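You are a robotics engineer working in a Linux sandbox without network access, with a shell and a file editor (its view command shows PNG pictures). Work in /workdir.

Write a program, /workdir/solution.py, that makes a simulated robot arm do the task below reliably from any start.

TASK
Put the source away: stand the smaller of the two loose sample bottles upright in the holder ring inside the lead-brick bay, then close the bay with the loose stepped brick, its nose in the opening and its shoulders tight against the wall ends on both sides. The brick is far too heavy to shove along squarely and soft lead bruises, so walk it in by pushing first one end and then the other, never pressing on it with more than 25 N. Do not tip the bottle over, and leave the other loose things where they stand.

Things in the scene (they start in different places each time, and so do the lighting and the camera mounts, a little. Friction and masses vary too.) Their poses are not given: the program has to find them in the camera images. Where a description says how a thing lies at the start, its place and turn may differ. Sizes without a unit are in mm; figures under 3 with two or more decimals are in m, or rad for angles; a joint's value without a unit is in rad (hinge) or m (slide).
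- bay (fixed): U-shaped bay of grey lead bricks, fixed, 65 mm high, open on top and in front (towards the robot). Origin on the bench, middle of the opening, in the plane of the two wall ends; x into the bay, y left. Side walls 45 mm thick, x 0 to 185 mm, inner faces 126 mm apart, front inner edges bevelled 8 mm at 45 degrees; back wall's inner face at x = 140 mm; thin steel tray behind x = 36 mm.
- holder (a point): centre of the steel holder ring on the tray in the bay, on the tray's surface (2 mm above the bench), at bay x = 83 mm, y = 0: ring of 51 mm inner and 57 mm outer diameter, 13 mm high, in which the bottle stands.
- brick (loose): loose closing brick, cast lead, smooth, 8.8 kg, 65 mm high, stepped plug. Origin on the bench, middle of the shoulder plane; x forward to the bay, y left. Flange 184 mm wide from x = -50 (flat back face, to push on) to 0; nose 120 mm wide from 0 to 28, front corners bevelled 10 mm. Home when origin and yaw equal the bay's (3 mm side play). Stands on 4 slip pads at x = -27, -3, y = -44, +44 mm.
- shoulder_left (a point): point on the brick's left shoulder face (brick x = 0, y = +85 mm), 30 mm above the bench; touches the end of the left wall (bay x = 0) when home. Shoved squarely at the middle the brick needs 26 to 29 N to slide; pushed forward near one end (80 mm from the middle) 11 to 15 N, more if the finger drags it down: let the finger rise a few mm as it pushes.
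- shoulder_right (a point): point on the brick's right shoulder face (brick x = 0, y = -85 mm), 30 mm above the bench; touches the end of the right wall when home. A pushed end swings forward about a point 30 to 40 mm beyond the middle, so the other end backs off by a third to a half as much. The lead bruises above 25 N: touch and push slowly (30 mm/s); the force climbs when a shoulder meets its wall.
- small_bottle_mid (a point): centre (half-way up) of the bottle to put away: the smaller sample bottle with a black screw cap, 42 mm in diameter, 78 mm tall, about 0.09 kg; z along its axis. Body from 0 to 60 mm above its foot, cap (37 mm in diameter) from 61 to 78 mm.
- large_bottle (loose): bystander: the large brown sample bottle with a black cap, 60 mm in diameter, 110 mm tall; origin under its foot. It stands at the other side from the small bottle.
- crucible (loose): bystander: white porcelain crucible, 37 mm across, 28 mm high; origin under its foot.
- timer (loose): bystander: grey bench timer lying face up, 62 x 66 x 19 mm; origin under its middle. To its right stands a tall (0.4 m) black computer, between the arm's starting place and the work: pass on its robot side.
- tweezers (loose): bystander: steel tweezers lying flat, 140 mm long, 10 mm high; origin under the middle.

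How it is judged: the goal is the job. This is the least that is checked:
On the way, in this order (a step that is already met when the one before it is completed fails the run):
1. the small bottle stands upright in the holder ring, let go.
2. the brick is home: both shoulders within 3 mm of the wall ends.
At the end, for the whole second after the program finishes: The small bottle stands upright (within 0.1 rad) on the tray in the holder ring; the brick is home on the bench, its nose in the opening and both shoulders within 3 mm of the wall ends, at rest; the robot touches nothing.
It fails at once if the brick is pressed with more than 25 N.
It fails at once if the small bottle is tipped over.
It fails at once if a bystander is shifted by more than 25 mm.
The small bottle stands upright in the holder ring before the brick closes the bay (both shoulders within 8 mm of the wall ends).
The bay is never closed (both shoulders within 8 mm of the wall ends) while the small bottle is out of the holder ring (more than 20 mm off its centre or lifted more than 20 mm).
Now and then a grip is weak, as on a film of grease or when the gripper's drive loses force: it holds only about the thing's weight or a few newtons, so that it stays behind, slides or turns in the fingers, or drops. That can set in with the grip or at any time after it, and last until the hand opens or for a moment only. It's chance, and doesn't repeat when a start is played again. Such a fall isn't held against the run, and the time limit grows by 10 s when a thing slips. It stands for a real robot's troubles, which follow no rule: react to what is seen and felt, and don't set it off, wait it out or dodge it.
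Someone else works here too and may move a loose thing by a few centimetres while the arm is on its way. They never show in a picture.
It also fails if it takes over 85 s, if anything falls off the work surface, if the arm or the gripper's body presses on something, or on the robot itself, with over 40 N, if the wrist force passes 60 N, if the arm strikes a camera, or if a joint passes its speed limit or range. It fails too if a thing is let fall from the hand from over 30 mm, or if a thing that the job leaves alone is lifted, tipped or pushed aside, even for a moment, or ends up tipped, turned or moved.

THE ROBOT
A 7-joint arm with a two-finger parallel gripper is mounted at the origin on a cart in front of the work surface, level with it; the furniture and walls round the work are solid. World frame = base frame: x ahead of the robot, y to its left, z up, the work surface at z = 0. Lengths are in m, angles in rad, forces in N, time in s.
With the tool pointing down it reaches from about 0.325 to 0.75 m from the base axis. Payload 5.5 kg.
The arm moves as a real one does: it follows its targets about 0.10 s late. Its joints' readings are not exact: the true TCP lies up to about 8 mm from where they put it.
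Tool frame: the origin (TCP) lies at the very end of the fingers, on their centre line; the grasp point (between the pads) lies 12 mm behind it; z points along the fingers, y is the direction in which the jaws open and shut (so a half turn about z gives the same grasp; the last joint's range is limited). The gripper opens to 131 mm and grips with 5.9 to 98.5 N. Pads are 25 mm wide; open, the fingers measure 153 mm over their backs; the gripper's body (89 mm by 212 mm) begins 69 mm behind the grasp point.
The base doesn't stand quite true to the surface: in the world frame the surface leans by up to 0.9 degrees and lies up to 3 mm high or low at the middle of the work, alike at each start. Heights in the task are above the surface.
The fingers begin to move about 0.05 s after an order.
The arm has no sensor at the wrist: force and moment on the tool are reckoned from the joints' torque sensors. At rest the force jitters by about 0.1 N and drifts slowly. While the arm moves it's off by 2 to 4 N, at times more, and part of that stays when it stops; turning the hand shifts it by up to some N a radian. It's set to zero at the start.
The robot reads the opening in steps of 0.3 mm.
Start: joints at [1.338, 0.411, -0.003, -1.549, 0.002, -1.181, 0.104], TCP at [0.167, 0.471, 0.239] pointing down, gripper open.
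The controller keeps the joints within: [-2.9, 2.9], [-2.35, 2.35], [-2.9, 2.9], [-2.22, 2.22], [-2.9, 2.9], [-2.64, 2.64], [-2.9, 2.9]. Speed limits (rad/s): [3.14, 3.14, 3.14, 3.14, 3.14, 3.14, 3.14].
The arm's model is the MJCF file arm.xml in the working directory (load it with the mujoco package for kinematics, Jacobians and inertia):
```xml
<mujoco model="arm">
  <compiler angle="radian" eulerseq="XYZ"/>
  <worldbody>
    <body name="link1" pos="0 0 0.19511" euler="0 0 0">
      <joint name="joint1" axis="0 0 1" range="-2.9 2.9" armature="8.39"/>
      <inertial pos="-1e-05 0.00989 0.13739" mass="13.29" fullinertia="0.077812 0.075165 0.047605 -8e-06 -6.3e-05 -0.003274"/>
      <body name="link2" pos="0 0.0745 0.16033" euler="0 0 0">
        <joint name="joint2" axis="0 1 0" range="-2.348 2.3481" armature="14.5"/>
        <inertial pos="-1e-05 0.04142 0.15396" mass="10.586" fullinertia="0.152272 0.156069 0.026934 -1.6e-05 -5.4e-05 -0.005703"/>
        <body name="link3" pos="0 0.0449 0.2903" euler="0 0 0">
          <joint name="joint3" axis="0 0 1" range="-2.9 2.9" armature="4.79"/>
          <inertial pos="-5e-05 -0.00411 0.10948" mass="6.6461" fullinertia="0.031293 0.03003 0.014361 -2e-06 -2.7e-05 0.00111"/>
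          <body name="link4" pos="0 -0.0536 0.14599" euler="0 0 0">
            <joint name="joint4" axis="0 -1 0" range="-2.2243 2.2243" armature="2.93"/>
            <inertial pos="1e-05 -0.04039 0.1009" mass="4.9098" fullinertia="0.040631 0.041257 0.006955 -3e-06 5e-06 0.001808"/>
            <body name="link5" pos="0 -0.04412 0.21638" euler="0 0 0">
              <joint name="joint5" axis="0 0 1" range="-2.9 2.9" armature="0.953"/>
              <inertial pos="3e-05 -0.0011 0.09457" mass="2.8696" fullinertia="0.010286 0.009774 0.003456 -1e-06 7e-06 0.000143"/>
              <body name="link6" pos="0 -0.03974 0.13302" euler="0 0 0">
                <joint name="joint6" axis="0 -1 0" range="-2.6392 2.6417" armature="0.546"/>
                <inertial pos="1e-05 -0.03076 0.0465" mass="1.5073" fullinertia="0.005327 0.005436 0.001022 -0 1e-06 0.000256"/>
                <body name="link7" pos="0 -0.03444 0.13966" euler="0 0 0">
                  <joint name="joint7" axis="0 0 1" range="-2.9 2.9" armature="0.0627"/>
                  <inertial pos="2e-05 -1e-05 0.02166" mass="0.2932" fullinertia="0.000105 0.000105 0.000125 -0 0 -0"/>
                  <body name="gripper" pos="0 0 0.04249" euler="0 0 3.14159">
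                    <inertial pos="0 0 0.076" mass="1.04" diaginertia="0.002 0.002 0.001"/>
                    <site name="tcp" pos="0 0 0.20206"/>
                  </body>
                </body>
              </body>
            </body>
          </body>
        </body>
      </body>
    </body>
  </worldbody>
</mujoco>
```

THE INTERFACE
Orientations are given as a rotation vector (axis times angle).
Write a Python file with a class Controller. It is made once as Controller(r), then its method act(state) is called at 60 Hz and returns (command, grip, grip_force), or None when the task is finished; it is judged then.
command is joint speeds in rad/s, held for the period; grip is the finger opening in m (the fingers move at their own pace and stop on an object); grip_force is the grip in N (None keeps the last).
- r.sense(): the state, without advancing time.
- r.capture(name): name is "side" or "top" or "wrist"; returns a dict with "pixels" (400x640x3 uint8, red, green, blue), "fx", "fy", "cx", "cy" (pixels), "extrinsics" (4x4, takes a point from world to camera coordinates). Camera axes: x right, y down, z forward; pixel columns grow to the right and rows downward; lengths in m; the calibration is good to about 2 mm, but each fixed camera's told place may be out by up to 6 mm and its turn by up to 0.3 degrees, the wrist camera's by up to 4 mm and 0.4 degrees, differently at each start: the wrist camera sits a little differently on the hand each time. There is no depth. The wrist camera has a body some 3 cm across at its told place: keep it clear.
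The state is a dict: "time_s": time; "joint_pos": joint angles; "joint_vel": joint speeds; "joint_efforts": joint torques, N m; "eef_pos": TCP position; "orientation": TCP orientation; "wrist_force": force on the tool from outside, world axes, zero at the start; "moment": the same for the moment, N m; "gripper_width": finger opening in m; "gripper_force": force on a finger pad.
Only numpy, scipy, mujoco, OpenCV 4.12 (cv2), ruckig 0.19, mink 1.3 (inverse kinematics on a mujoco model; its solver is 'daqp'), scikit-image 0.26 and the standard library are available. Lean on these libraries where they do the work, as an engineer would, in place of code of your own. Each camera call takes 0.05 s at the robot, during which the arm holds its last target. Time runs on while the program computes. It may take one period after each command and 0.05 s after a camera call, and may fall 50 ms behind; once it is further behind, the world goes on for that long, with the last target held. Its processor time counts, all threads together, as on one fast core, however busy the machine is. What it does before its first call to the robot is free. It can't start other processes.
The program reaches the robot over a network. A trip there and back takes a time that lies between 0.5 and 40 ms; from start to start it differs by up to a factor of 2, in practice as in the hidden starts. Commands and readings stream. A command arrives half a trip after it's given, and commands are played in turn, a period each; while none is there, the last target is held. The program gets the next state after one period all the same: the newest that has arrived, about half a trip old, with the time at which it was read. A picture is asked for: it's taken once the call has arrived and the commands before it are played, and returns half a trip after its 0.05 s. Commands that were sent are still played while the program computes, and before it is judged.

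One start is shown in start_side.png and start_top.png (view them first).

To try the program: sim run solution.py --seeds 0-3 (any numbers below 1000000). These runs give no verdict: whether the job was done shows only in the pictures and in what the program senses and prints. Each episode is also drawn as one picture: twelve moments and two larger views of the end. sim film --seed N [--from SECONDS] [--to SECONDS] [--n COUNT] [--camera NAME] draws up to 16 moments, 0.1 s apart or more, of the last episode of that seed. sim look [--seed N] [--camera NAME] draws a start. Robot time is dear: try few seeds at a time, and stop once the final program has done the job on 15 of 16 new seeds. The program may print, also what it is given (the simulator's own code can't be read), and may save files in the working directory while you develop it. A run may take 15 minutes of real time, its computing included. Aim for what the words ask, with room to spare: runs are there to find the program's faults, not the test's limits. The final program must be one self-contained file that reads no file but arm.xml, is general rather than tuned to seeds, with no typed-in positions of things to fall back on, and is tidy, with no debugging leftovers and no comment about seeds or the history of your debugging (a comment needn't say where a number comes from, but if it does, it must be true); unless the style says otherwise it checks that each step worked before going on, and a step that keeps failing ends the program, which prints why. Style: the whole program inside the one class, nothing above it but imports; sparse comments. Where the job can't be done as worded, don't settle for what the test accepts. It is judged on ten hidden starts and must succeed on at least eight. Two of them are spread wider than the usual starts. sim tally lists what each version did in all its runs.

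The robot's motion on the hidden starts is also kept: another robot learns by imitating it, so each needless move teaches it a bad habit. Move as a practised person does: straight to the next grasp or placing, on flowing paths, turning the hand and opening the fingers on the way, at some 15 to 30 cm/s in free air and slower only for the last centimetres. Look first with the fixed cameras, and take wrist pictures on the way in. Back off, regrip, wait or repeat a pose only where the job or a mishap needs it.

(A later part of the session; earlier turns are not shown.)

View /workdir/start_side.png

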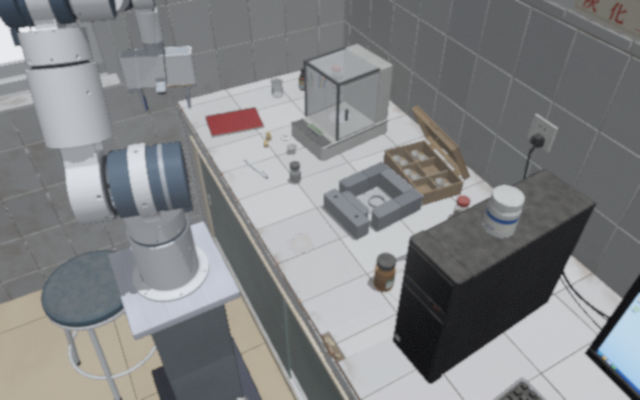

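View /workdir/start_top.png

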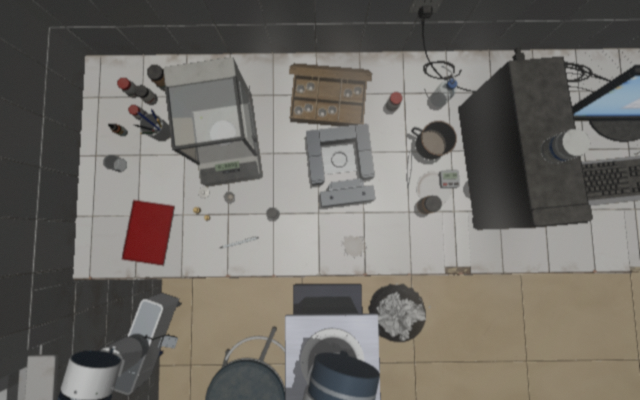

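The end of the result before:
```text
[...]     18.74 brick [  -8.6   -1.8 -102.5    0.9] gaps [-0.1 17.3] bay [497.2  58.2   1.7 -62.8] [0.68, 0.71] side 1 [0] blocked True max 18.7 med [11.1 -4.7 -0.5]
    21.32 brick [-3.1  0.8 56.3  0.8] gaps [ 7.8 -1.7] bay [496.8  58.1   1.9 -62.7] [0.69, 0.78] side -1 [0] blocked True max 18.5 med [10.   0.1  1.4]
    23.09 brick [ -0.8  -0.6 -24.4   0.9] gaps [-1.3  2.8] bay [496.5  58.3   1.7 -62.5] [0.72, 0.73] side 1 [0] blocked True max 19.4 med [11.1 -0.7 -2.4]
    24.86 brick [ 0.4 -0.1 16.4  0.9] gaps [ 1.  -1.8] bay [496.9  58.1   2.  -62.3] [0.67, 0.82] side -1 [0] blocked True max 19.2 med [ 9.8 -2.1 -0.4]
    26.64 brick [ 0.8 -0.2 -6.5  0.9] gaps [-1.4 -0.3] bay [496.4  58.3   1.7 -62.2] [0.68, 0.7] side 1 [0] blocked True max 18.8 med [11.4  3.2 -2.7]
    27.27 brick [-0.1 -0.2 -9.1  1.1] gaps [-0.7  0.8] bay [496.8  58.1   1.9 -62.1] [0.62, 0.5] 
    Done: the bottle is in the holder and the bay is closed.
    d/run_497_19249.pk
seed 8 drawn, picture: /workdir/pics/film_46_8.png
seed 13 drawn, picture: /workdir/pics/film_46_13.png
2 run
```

```bash
cd /workdir && python - <<'E'
import re
s=open('solution.py').read()
for n in set(re.findall(r'def (\w+)',s))|set(re.findall(r'\b[A-Z][A-Z_]{2,}\b',s)):
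    if len(re.findall(r'\b'+n+r'\b',s))<2: print('once:',n)
print(max(map(len,s.splitlines())), len(s.splitlines()))
E
grep -n "#" solution.py; python -m pyflakes solution.py 2>&1 | head; md5sum solution.py; sim run solution.py --seeds 100-103
```

```text
once: RETR_EXTERNAL
once: __init__
once: TM_CCOEFF_NORMED
once: CHAIN_APPROX_SIMPLE
once: INTER_LINEAR
once: act
once: MORPH_OPEN
once: BORDER_REPLICATE
once: LINE_AA
once: TM_CCORR
117 812
28:    SEATED = 0.0095                             # a foot that stops higher over the tray is on the ring
29:    CAP_RADIUS = 0.0174                         # of the ribbed cap's outline in a picture
30:    CLEAR_ROWS = 258                            # below this row the wrist camera sees the hand
31:    WIDE, READY, NARROW = 0.131, 0.085, 0.064   # finger openings
32:    GENTLE, FIRM = 15.0, 40.0                   # grip forces
34:    FINGER = np.array([0.012, 0.070])           # pushing edge of the open left finger
35:    PUSH_POINT = np.array([-0.050, 0.079])      # on the brick's left end
36:    PIVOT = np.array([-0.015, -0.033])          # on the brick, while its left end is pushed
103:        # Black things are the computer and a tall mug. Grey ones, like the balance, may be shadows too.
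108:    # The bottle
203:        # The hand turns square to the bay, unless its lean would then put the wrist out of reach.
309:    # The brick
387:            # With one finger touching, the pad force reads about half of the push.
397:            # The finger follows the end's arc, bears towards the bay's middle and rises.
437:        # A sideways push moves the pivot, and further towards the back face than towards the nose.
456:    # Motion
476:        # Acceleration left over from the last move must not carry the hand off this one.
508:        # Trim the steady error: the joints should lie on the path sent a moment ago.
552:    # Seeing
772:    # Geometry
1471f0652dbe4b90d4ea0bbdd6c49521  solution.py
seed 100: ran (28.69 s, 0.11 s of it while the program computed)
  peaks (forces smoothed over 0.04 s; joint_speed as a share of its limit): {'wrist_N': 19.11, 'joint_speed': 0.37}
  printed:
    Done: the bottle is in the holder and the bay is closed.
seed 101: ran (32.48 s, 0.11 s of it while the program computed)
  peaks (forces smoothed over 0.04 s; joint_speed as a share of its limit): {'wrist_N': 19.89, 'joint_speed': 0.4}
  printed:
    Done: the bottle is in the holder and the bay is closed.
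seed 102: ran (28.18 s, 0.1 s of it while the program computed)
  peaks (forces smoothed over 0.04 s; joint_speed as a share of its limit): {'wrist_N': 18.8, 'joint_speed': 0.38}; upsets: ['small_bottle was moved 26 mm at 1.4 s']
  printed:
    Done: the bottle is in the holder and the bay is closed.
seed 103: ran (28.5 s, 0.11 s of it while the program computed)
  peaks (forces smoothed over 0.04 s; joint_speed as a share of its limit): {'wrist_N': 21.26, 'joint_speed': 0.31}; upsets: ['small_bottle was moved 18 mm at 1.4 s']
  printed:
    Done: the bottle is in the holder and the bay is closed.
seed 100 drawn, picture: /workdir/pics/film_50_100.png
seed 101 drawn, picture: /workdir/pics/film_50_101.png
seed 102 drawn, picture: /workdir/pics/film_50_102.png
seed 103 drawn, picture: /workdir/pics/film_50_103.png
4 run
```

```bash
cd /workdir && cat > ends.py <<'E'
import sys,cv2,numpy as np
ims=[cv2.imread(f)[675:] for f in sys.argv[1:]]
ims+=[ims[0]*0]*(len(ims)%2)
cv2.imwrite('pics/m.png',cv2.resize(np.vstack([np.hstack(ims[i:i+2]) for i in range(0,len(ims),2)]),None,fx=.85,fy=.85,interpolation=cv2.INTER_AREA))
E
python ends.py pics/film_50_10[0-3].png
```

View /workdir/pics/m.png

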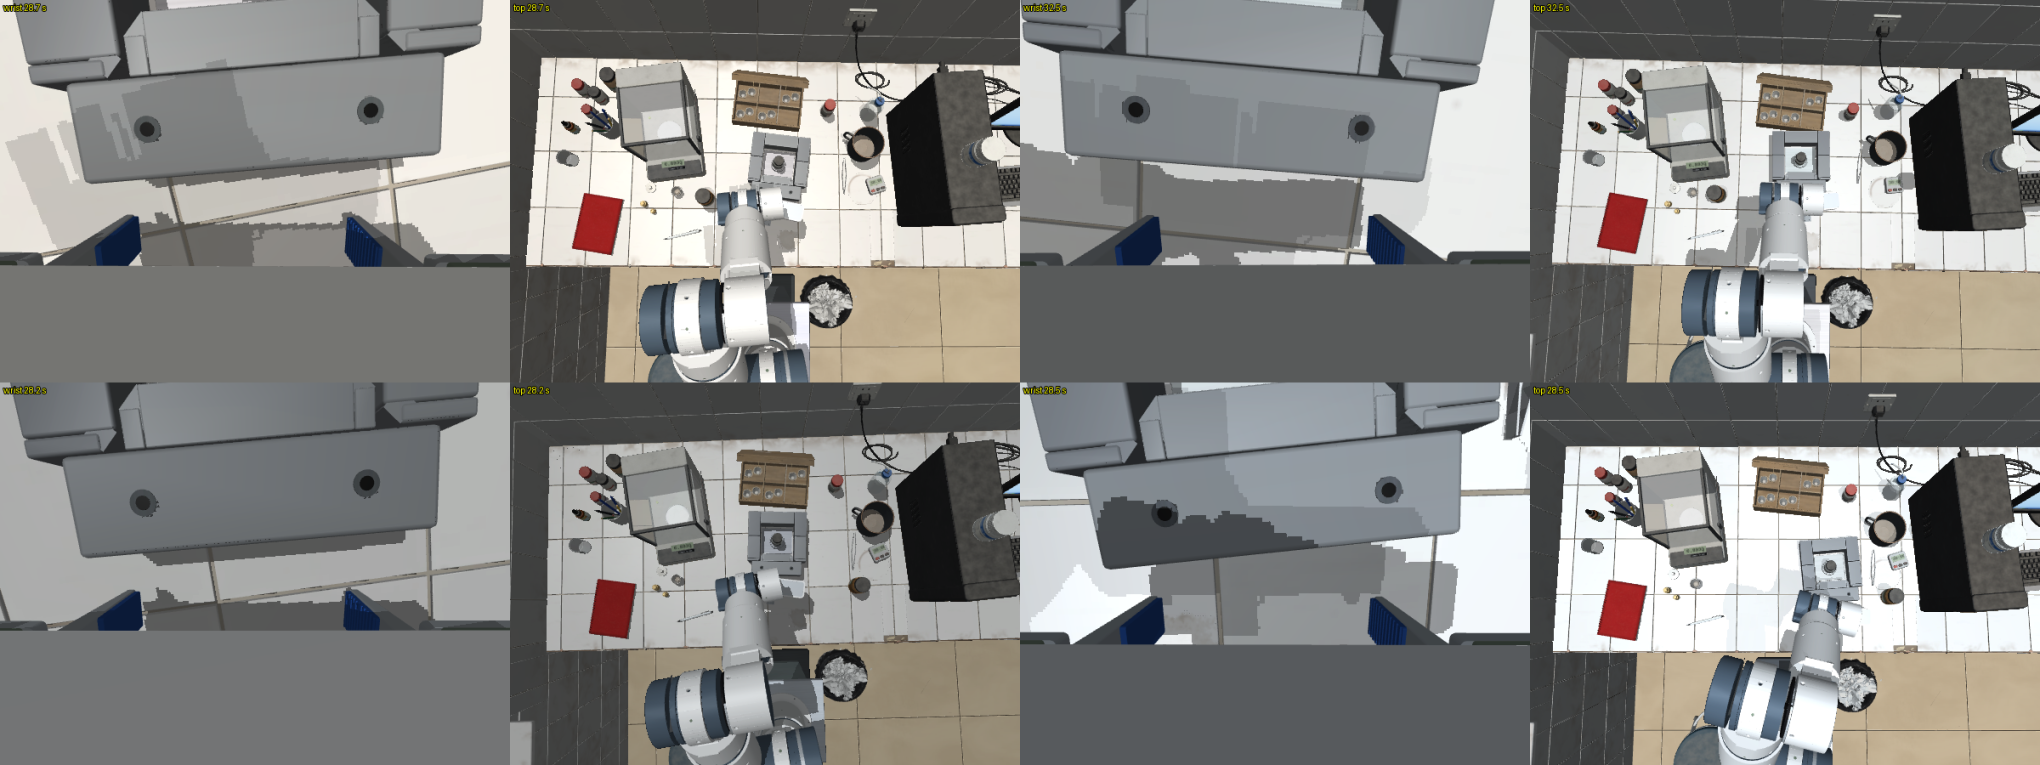

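```bash
cd /workdir && sim run solution.py --seeds 104-107
```

```text
seed 104: ran (28.61 s, 0.1 s of it while the program computed)
  peaks (forces smoothed over 0.04 s; joint_speed as a share of its limit): {'wrist_N': 19.77, 'joint_speed': 0.32}
  printed:
    Done: the bottle is in the holder and the bay is closed.
seed 105: ran (29.02 s, 0.1 s of it while the program computed)
  peaks (forces smoothed over 0.04 s; joint_speed as a share of its limit): {'wrist_N': 20.06, 'joint_speed': 0.33}; upsets: ['small_bottle was moved 29 mm at 1.5 s']
  printed:
    Done: the bottle is in the holder and the bay is closed.
seed 106: ran (29.25 s, 0.1 s of it while the program computed)
  peaks (forces smoothed over 0.04 s; joint_speed as a share of its limit): {'wrist_N': 19.02, 'joint_speed': 0.58}
  printed:
    Done: the bottle is in the holder and the bay is closed.
seed 107: ran (33.95 s, 0.1 s of it while the program computed)
  peaks (forces smoothed over 0.04 s; joint_speed as a share of its limit): {'wrist_N': 19.68, 'joint_speed': 0.61}
  printed:
    Done: the bottle is in the holder and the bay is closed.
seed 104 drawn, picture: /workdir/pics/film_54_104.png
seed 105 drawn, picture: /workdir/pics/film_54_105.png
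seed 106 drawn, picture: /workdir/pics/film_54_106.png
seed 107 drawn, picture: /workdir/pics/film_54_107.png
4 run
```

```bash
cd /workdir && sim run solution.py --seeds 108-111; python ends.py pics/film_*_10[4-9].png pics/film_*_11[01].png
```

View /workdir/pics/m.png

```text
seed 108: ran (29.62 s, 0.1 s of it while the program computed)
  peaks (forces smoothed over 0.04 s; joint_speed as a share of its limit): {'wrist_N': 19.71, 'joint_speed': 0.34}; upsets: ['small_bottle was moved 27 mm at 1.3 s']
  printed:
    Done: the bottle is in the holder and the bay is closed.
seed 109: ran (29.15 s, 0.1 s of it while the program computed)
  peaks (forces smoothed over 0.04 s; joint_speed as a share of its limit): {'wrist_N': 19.0, 'joint_speed': 0.33}
  printed:
    Done: the bottle is in the holder and the bay is closed.
seed 110: ran (29.98 s, 0.1 s of it while the program computed)
  peaks (forces smoothed over 0.04 s; joint_speed as a share of its limit): {'wrist_N': 20.22, 'joint_speed': 0.43}
  printed:
    Done: the bottle is in the holder and the bay is closed.
seed 111: ran (31.24 s, 0.11 s of it while the program computed)
  peaks (forces smoothed over 0.04 s; joint_speed as a share of its limit): {'wrist_N': 20.46, 'joint_speed': 0.48}
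  printed:
    Done: the bottle is in the holder and the bay is closed.
seed 108 drawn, picture: /workdir/pics/film_58_108.png
seed 109 drawn, picture: /workdir/pics/film_58_109.png
seed 110 drawn, picture: /workdir/pics/film_58_110.png
seed 111 drawn, picture: /workdir/pics/film_58_111.png
4 run
```

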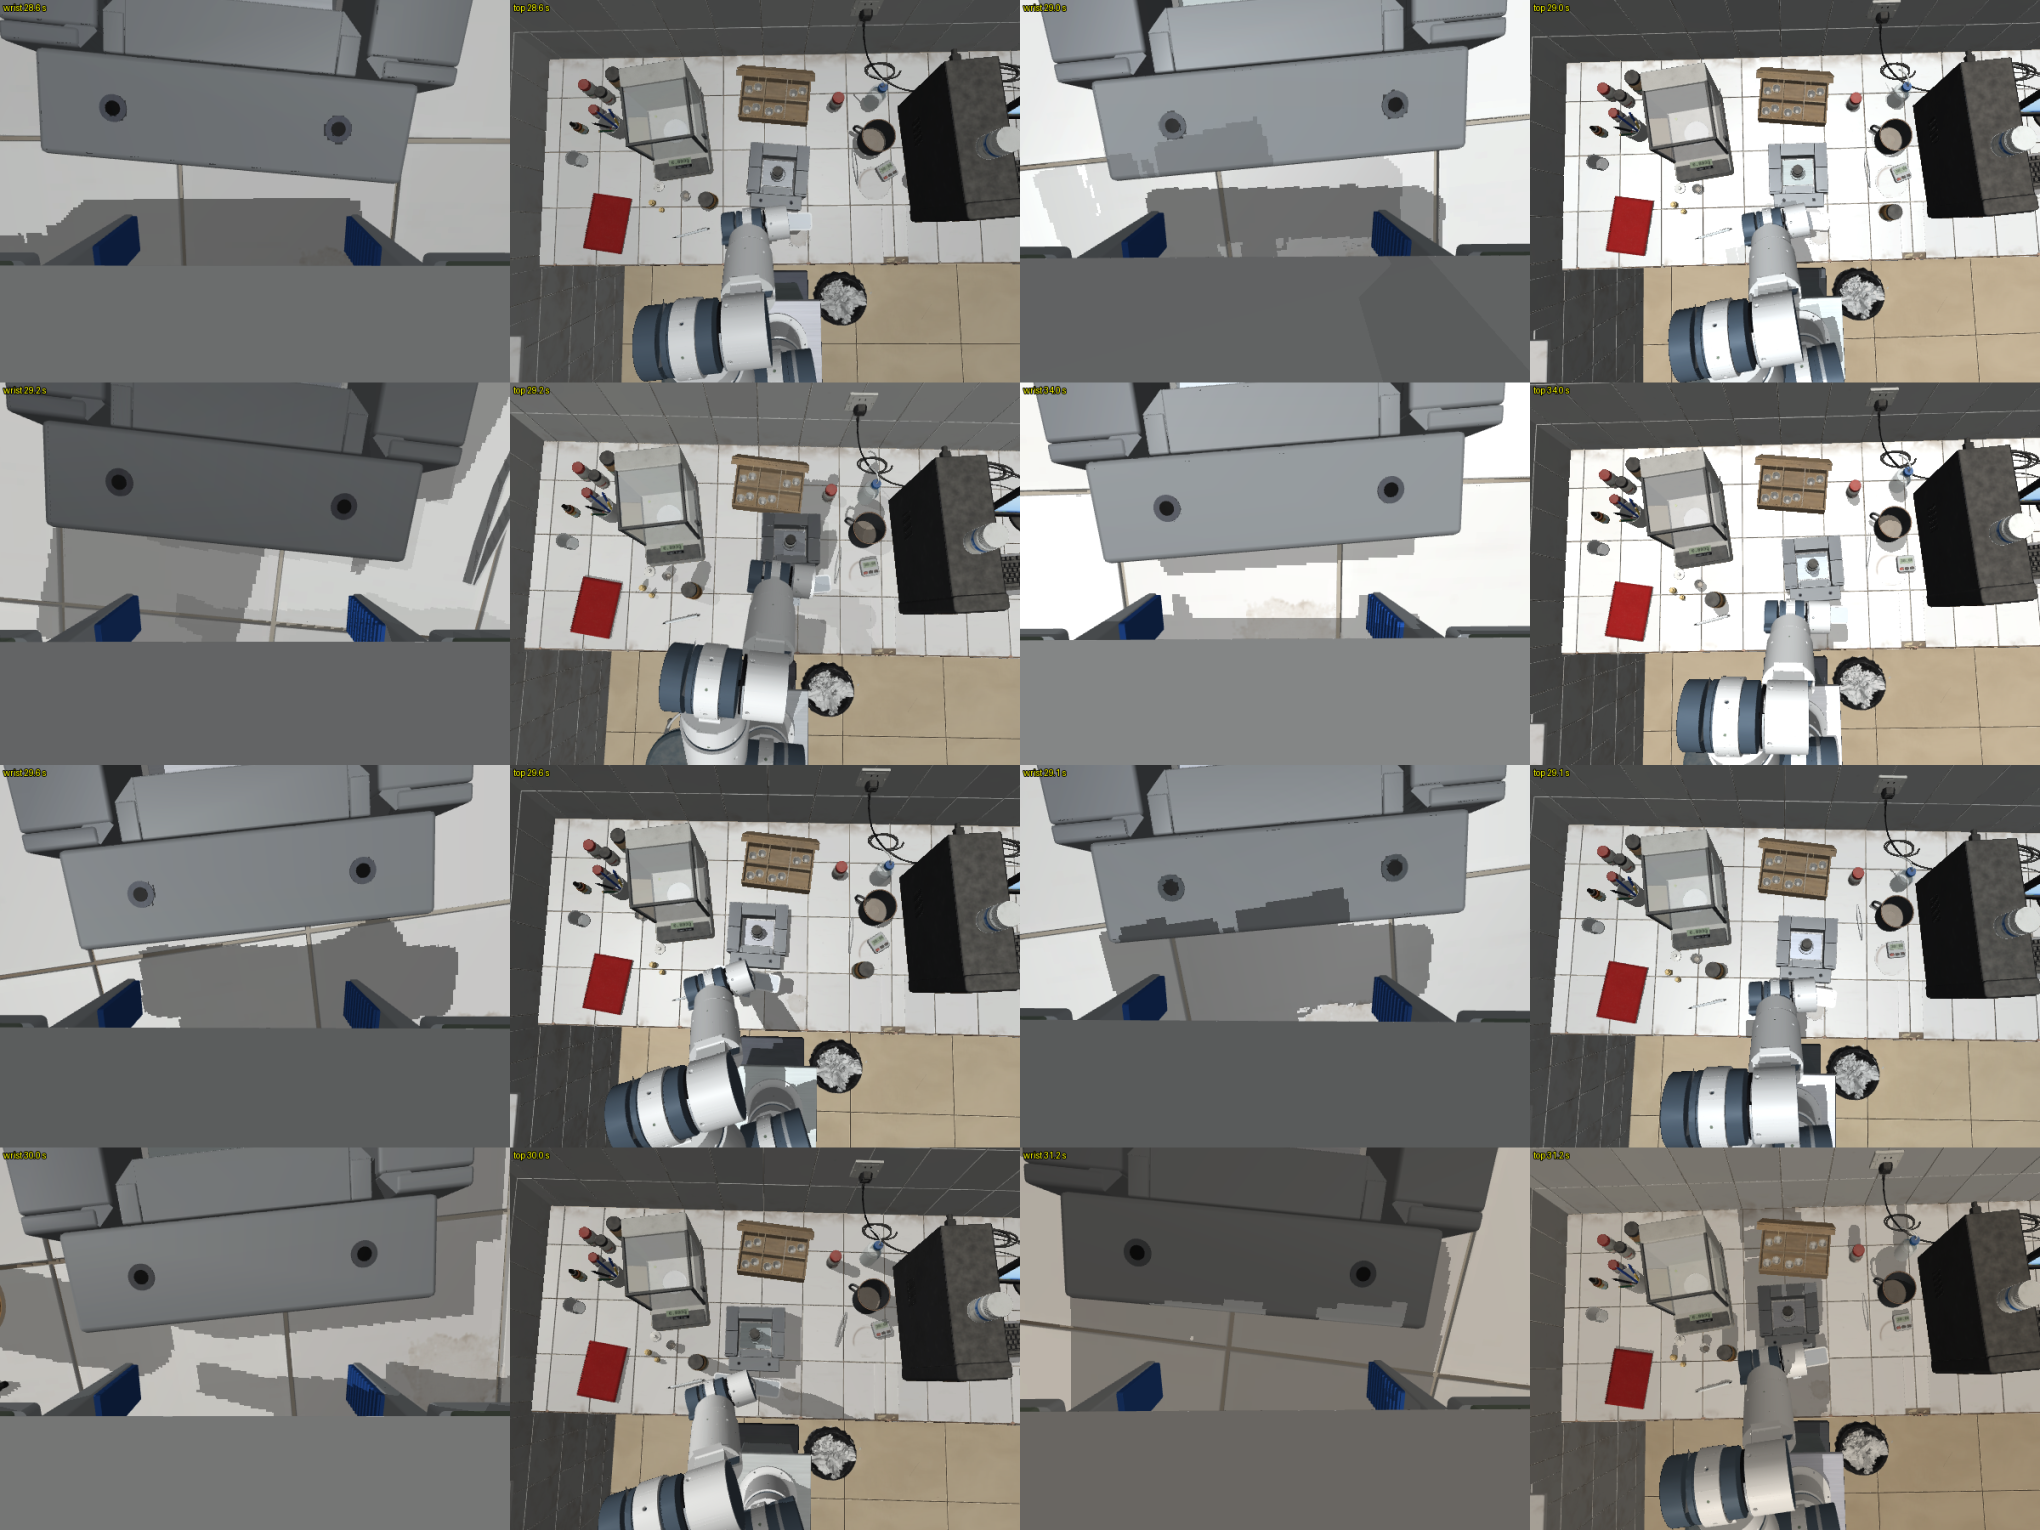

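```bash
cd /workdir && sim run solution.py --seeds 112-115; python ends.py pics/film_*_11[2-5].png; sim tally | tail -30; md5sum solution.py
```

View /workdir/pics/m.png

```text
seed 112: ran (30.77 s, 0.1 s of it while the program computed)
  peaks (forces smoothed over 0.04 s; joint_speed as a share of its limit): {'wrist_N': 20.26, 'joint_speed': 0.37}
  printed:
    Done: the bottle is in the holder and the bay is closed.
seed 113: ran (31.72 s, 0.1 s of it while the program computed)
  peaks (forces smoothed over 0.04 s; joint_speed as a share of its limit): {'wrist_N': 19.34, 'joint_speed': 0.35}
  printed:
    Done: the bottle is in the holder and the bay is closed.
seed 114: ran (28.46 s, 0.1 s of it while the program computed)
  peaks (forces smoothed over 0.04 s; joint_speed as a share of its limit): {'wrist_N': 19.48, 'joint_speed': 0.37}
  printed:
    Done: the bottle is in the holder and the bay is closed.
seed 115: ran (31.24 s, 0.09 s of it while the program computed)
  peaks (forces smoothed over 0.04 s; joint_speed as a share of its limit): {'wrist_N': 19.38, 'joint_speed': 0.4}
  printed:
    Done: the bottle is in the holder and the bay is closed.
seed 112 drawn, picture: /workdir/pics/film_62_112.png
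seed 113 drawn, picture: /workdir/pics/film_62_113.png
seed 114 drawn, picture: /workdir/pics/film_62_114.png
seed 115 drawn, picture: /workdir/pics/film_62_115.png
4 run
versions 1-3: 14 runs
version 4, dev.py: 1 runs, on seeds 7; peak wrist force 21 N, highest fall 0 mm, largest shift of a thing to be left alone 0 mm
version 5, dev2.py: 2 runs, on seeds 0-1; peak wrist force 22 N, highest fall 0 mm, largest shift of a thing to be left alone 0 mm
version 6, dev3.py: 8 runs, on seeds 2-9; peak wrist force 18 N, highest fall 0 mm, largest shift of a thing to be left alone 0 mm
version 7, dev.py: 3 runs, on seeds 2,8,11; peak wrist force 23 N, highest fall 0 mm, largest shift of a thing to be left alone 0 mm
version 8, e1.py: 1 runs, on seeds 12; peak wrist force 12 N, highest fall 0 mm, largest shift of a thing to be left alone 0 mm
version 9, e2.py: 1 runs, on seeds 13; peak wrist force 20 N, highest fall 66 mm, largest shift of a thing to be left alone 0 mm
version 10, e3.py: 1 runs, on seeds 14; peak wrist force 41 N, highest fall 63 mm, largest shift of a thing to be left alone 0 mm
version 11, dev.py: 6 runs, on seeds 20-25; peak wrist force 20 N, highest fall 0 mm, largest shift of a thing to be left alone 0 mm
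version 12, dev.py: 4 runs, on seeds 24,26-28; peak wrist force 66 N, highest fall 0 mm, largest shift of a thing to be left alone 0 mm
version 13, dev.py: 3 runs, on seeds 8,24,26; peak wrist force 29 N, highest fall 0 mm, largest shift of a thing to be left alone 0 mm
version 14, dev.py: 2 runs, on seeds 8,13; peak wrist force 20 N, highest fall 0 mm, largest shift of a thing to be left alone 0 mm
version 15, solution.py as it stands: 16 runs, on seeds 100-115; peak wrist force 21 N, highest fall 0 mm, largest shift of a thing to be left alone 0 mm
1471f0652dbe4b90d4ea0bbdd6c49521  solution.py
```

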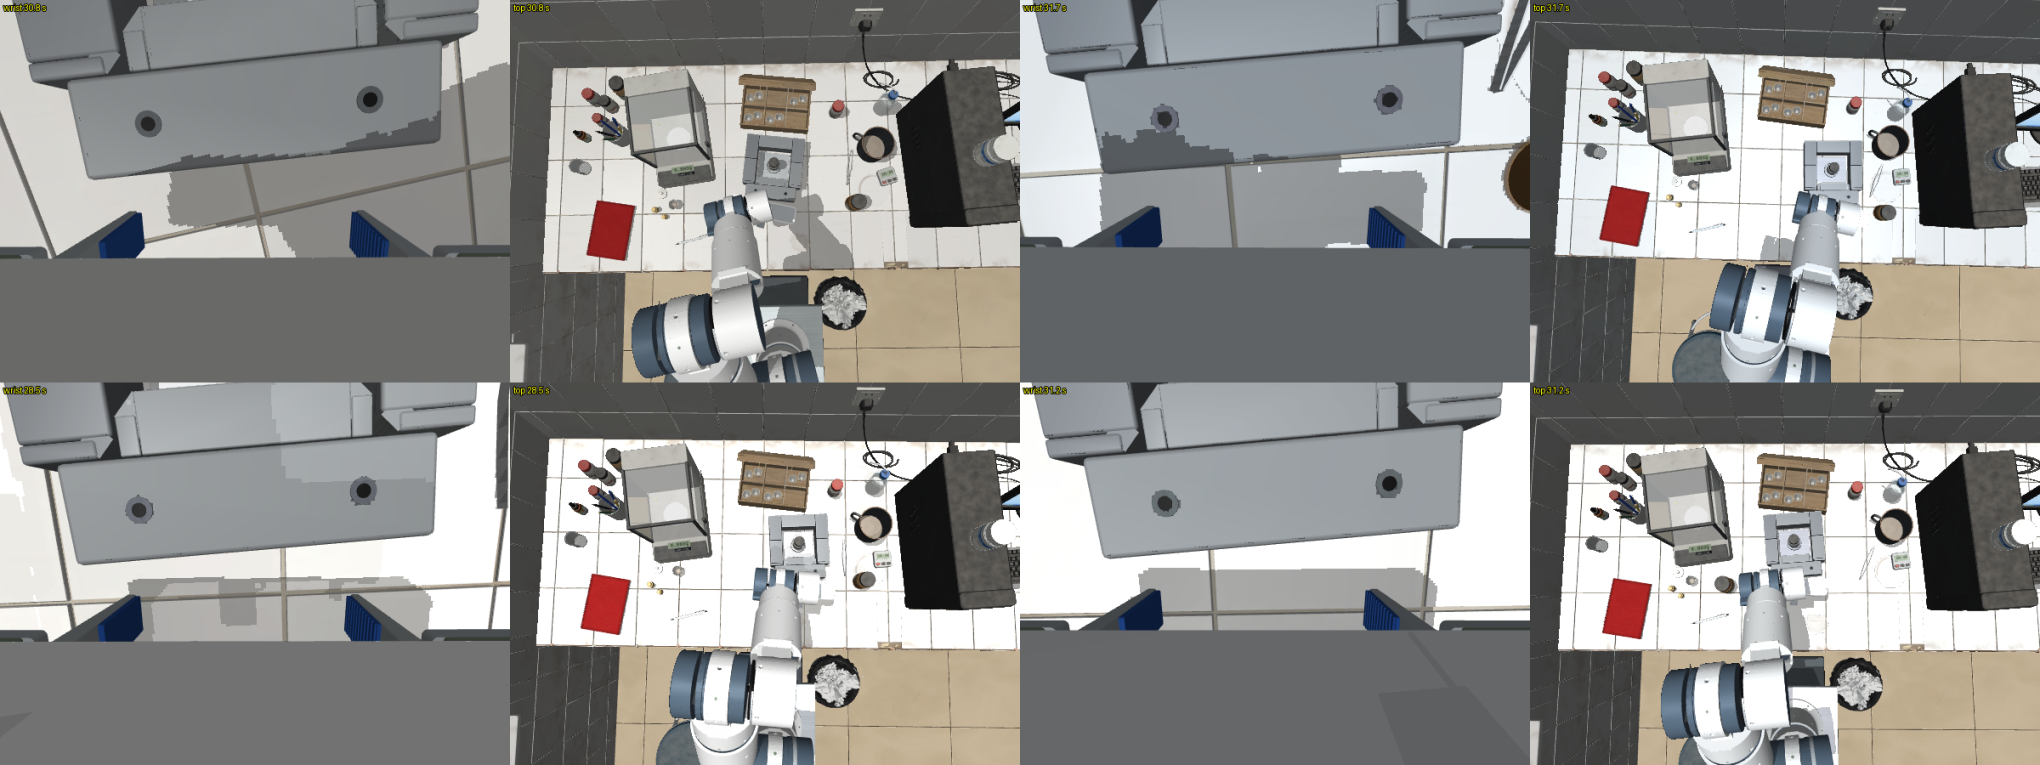

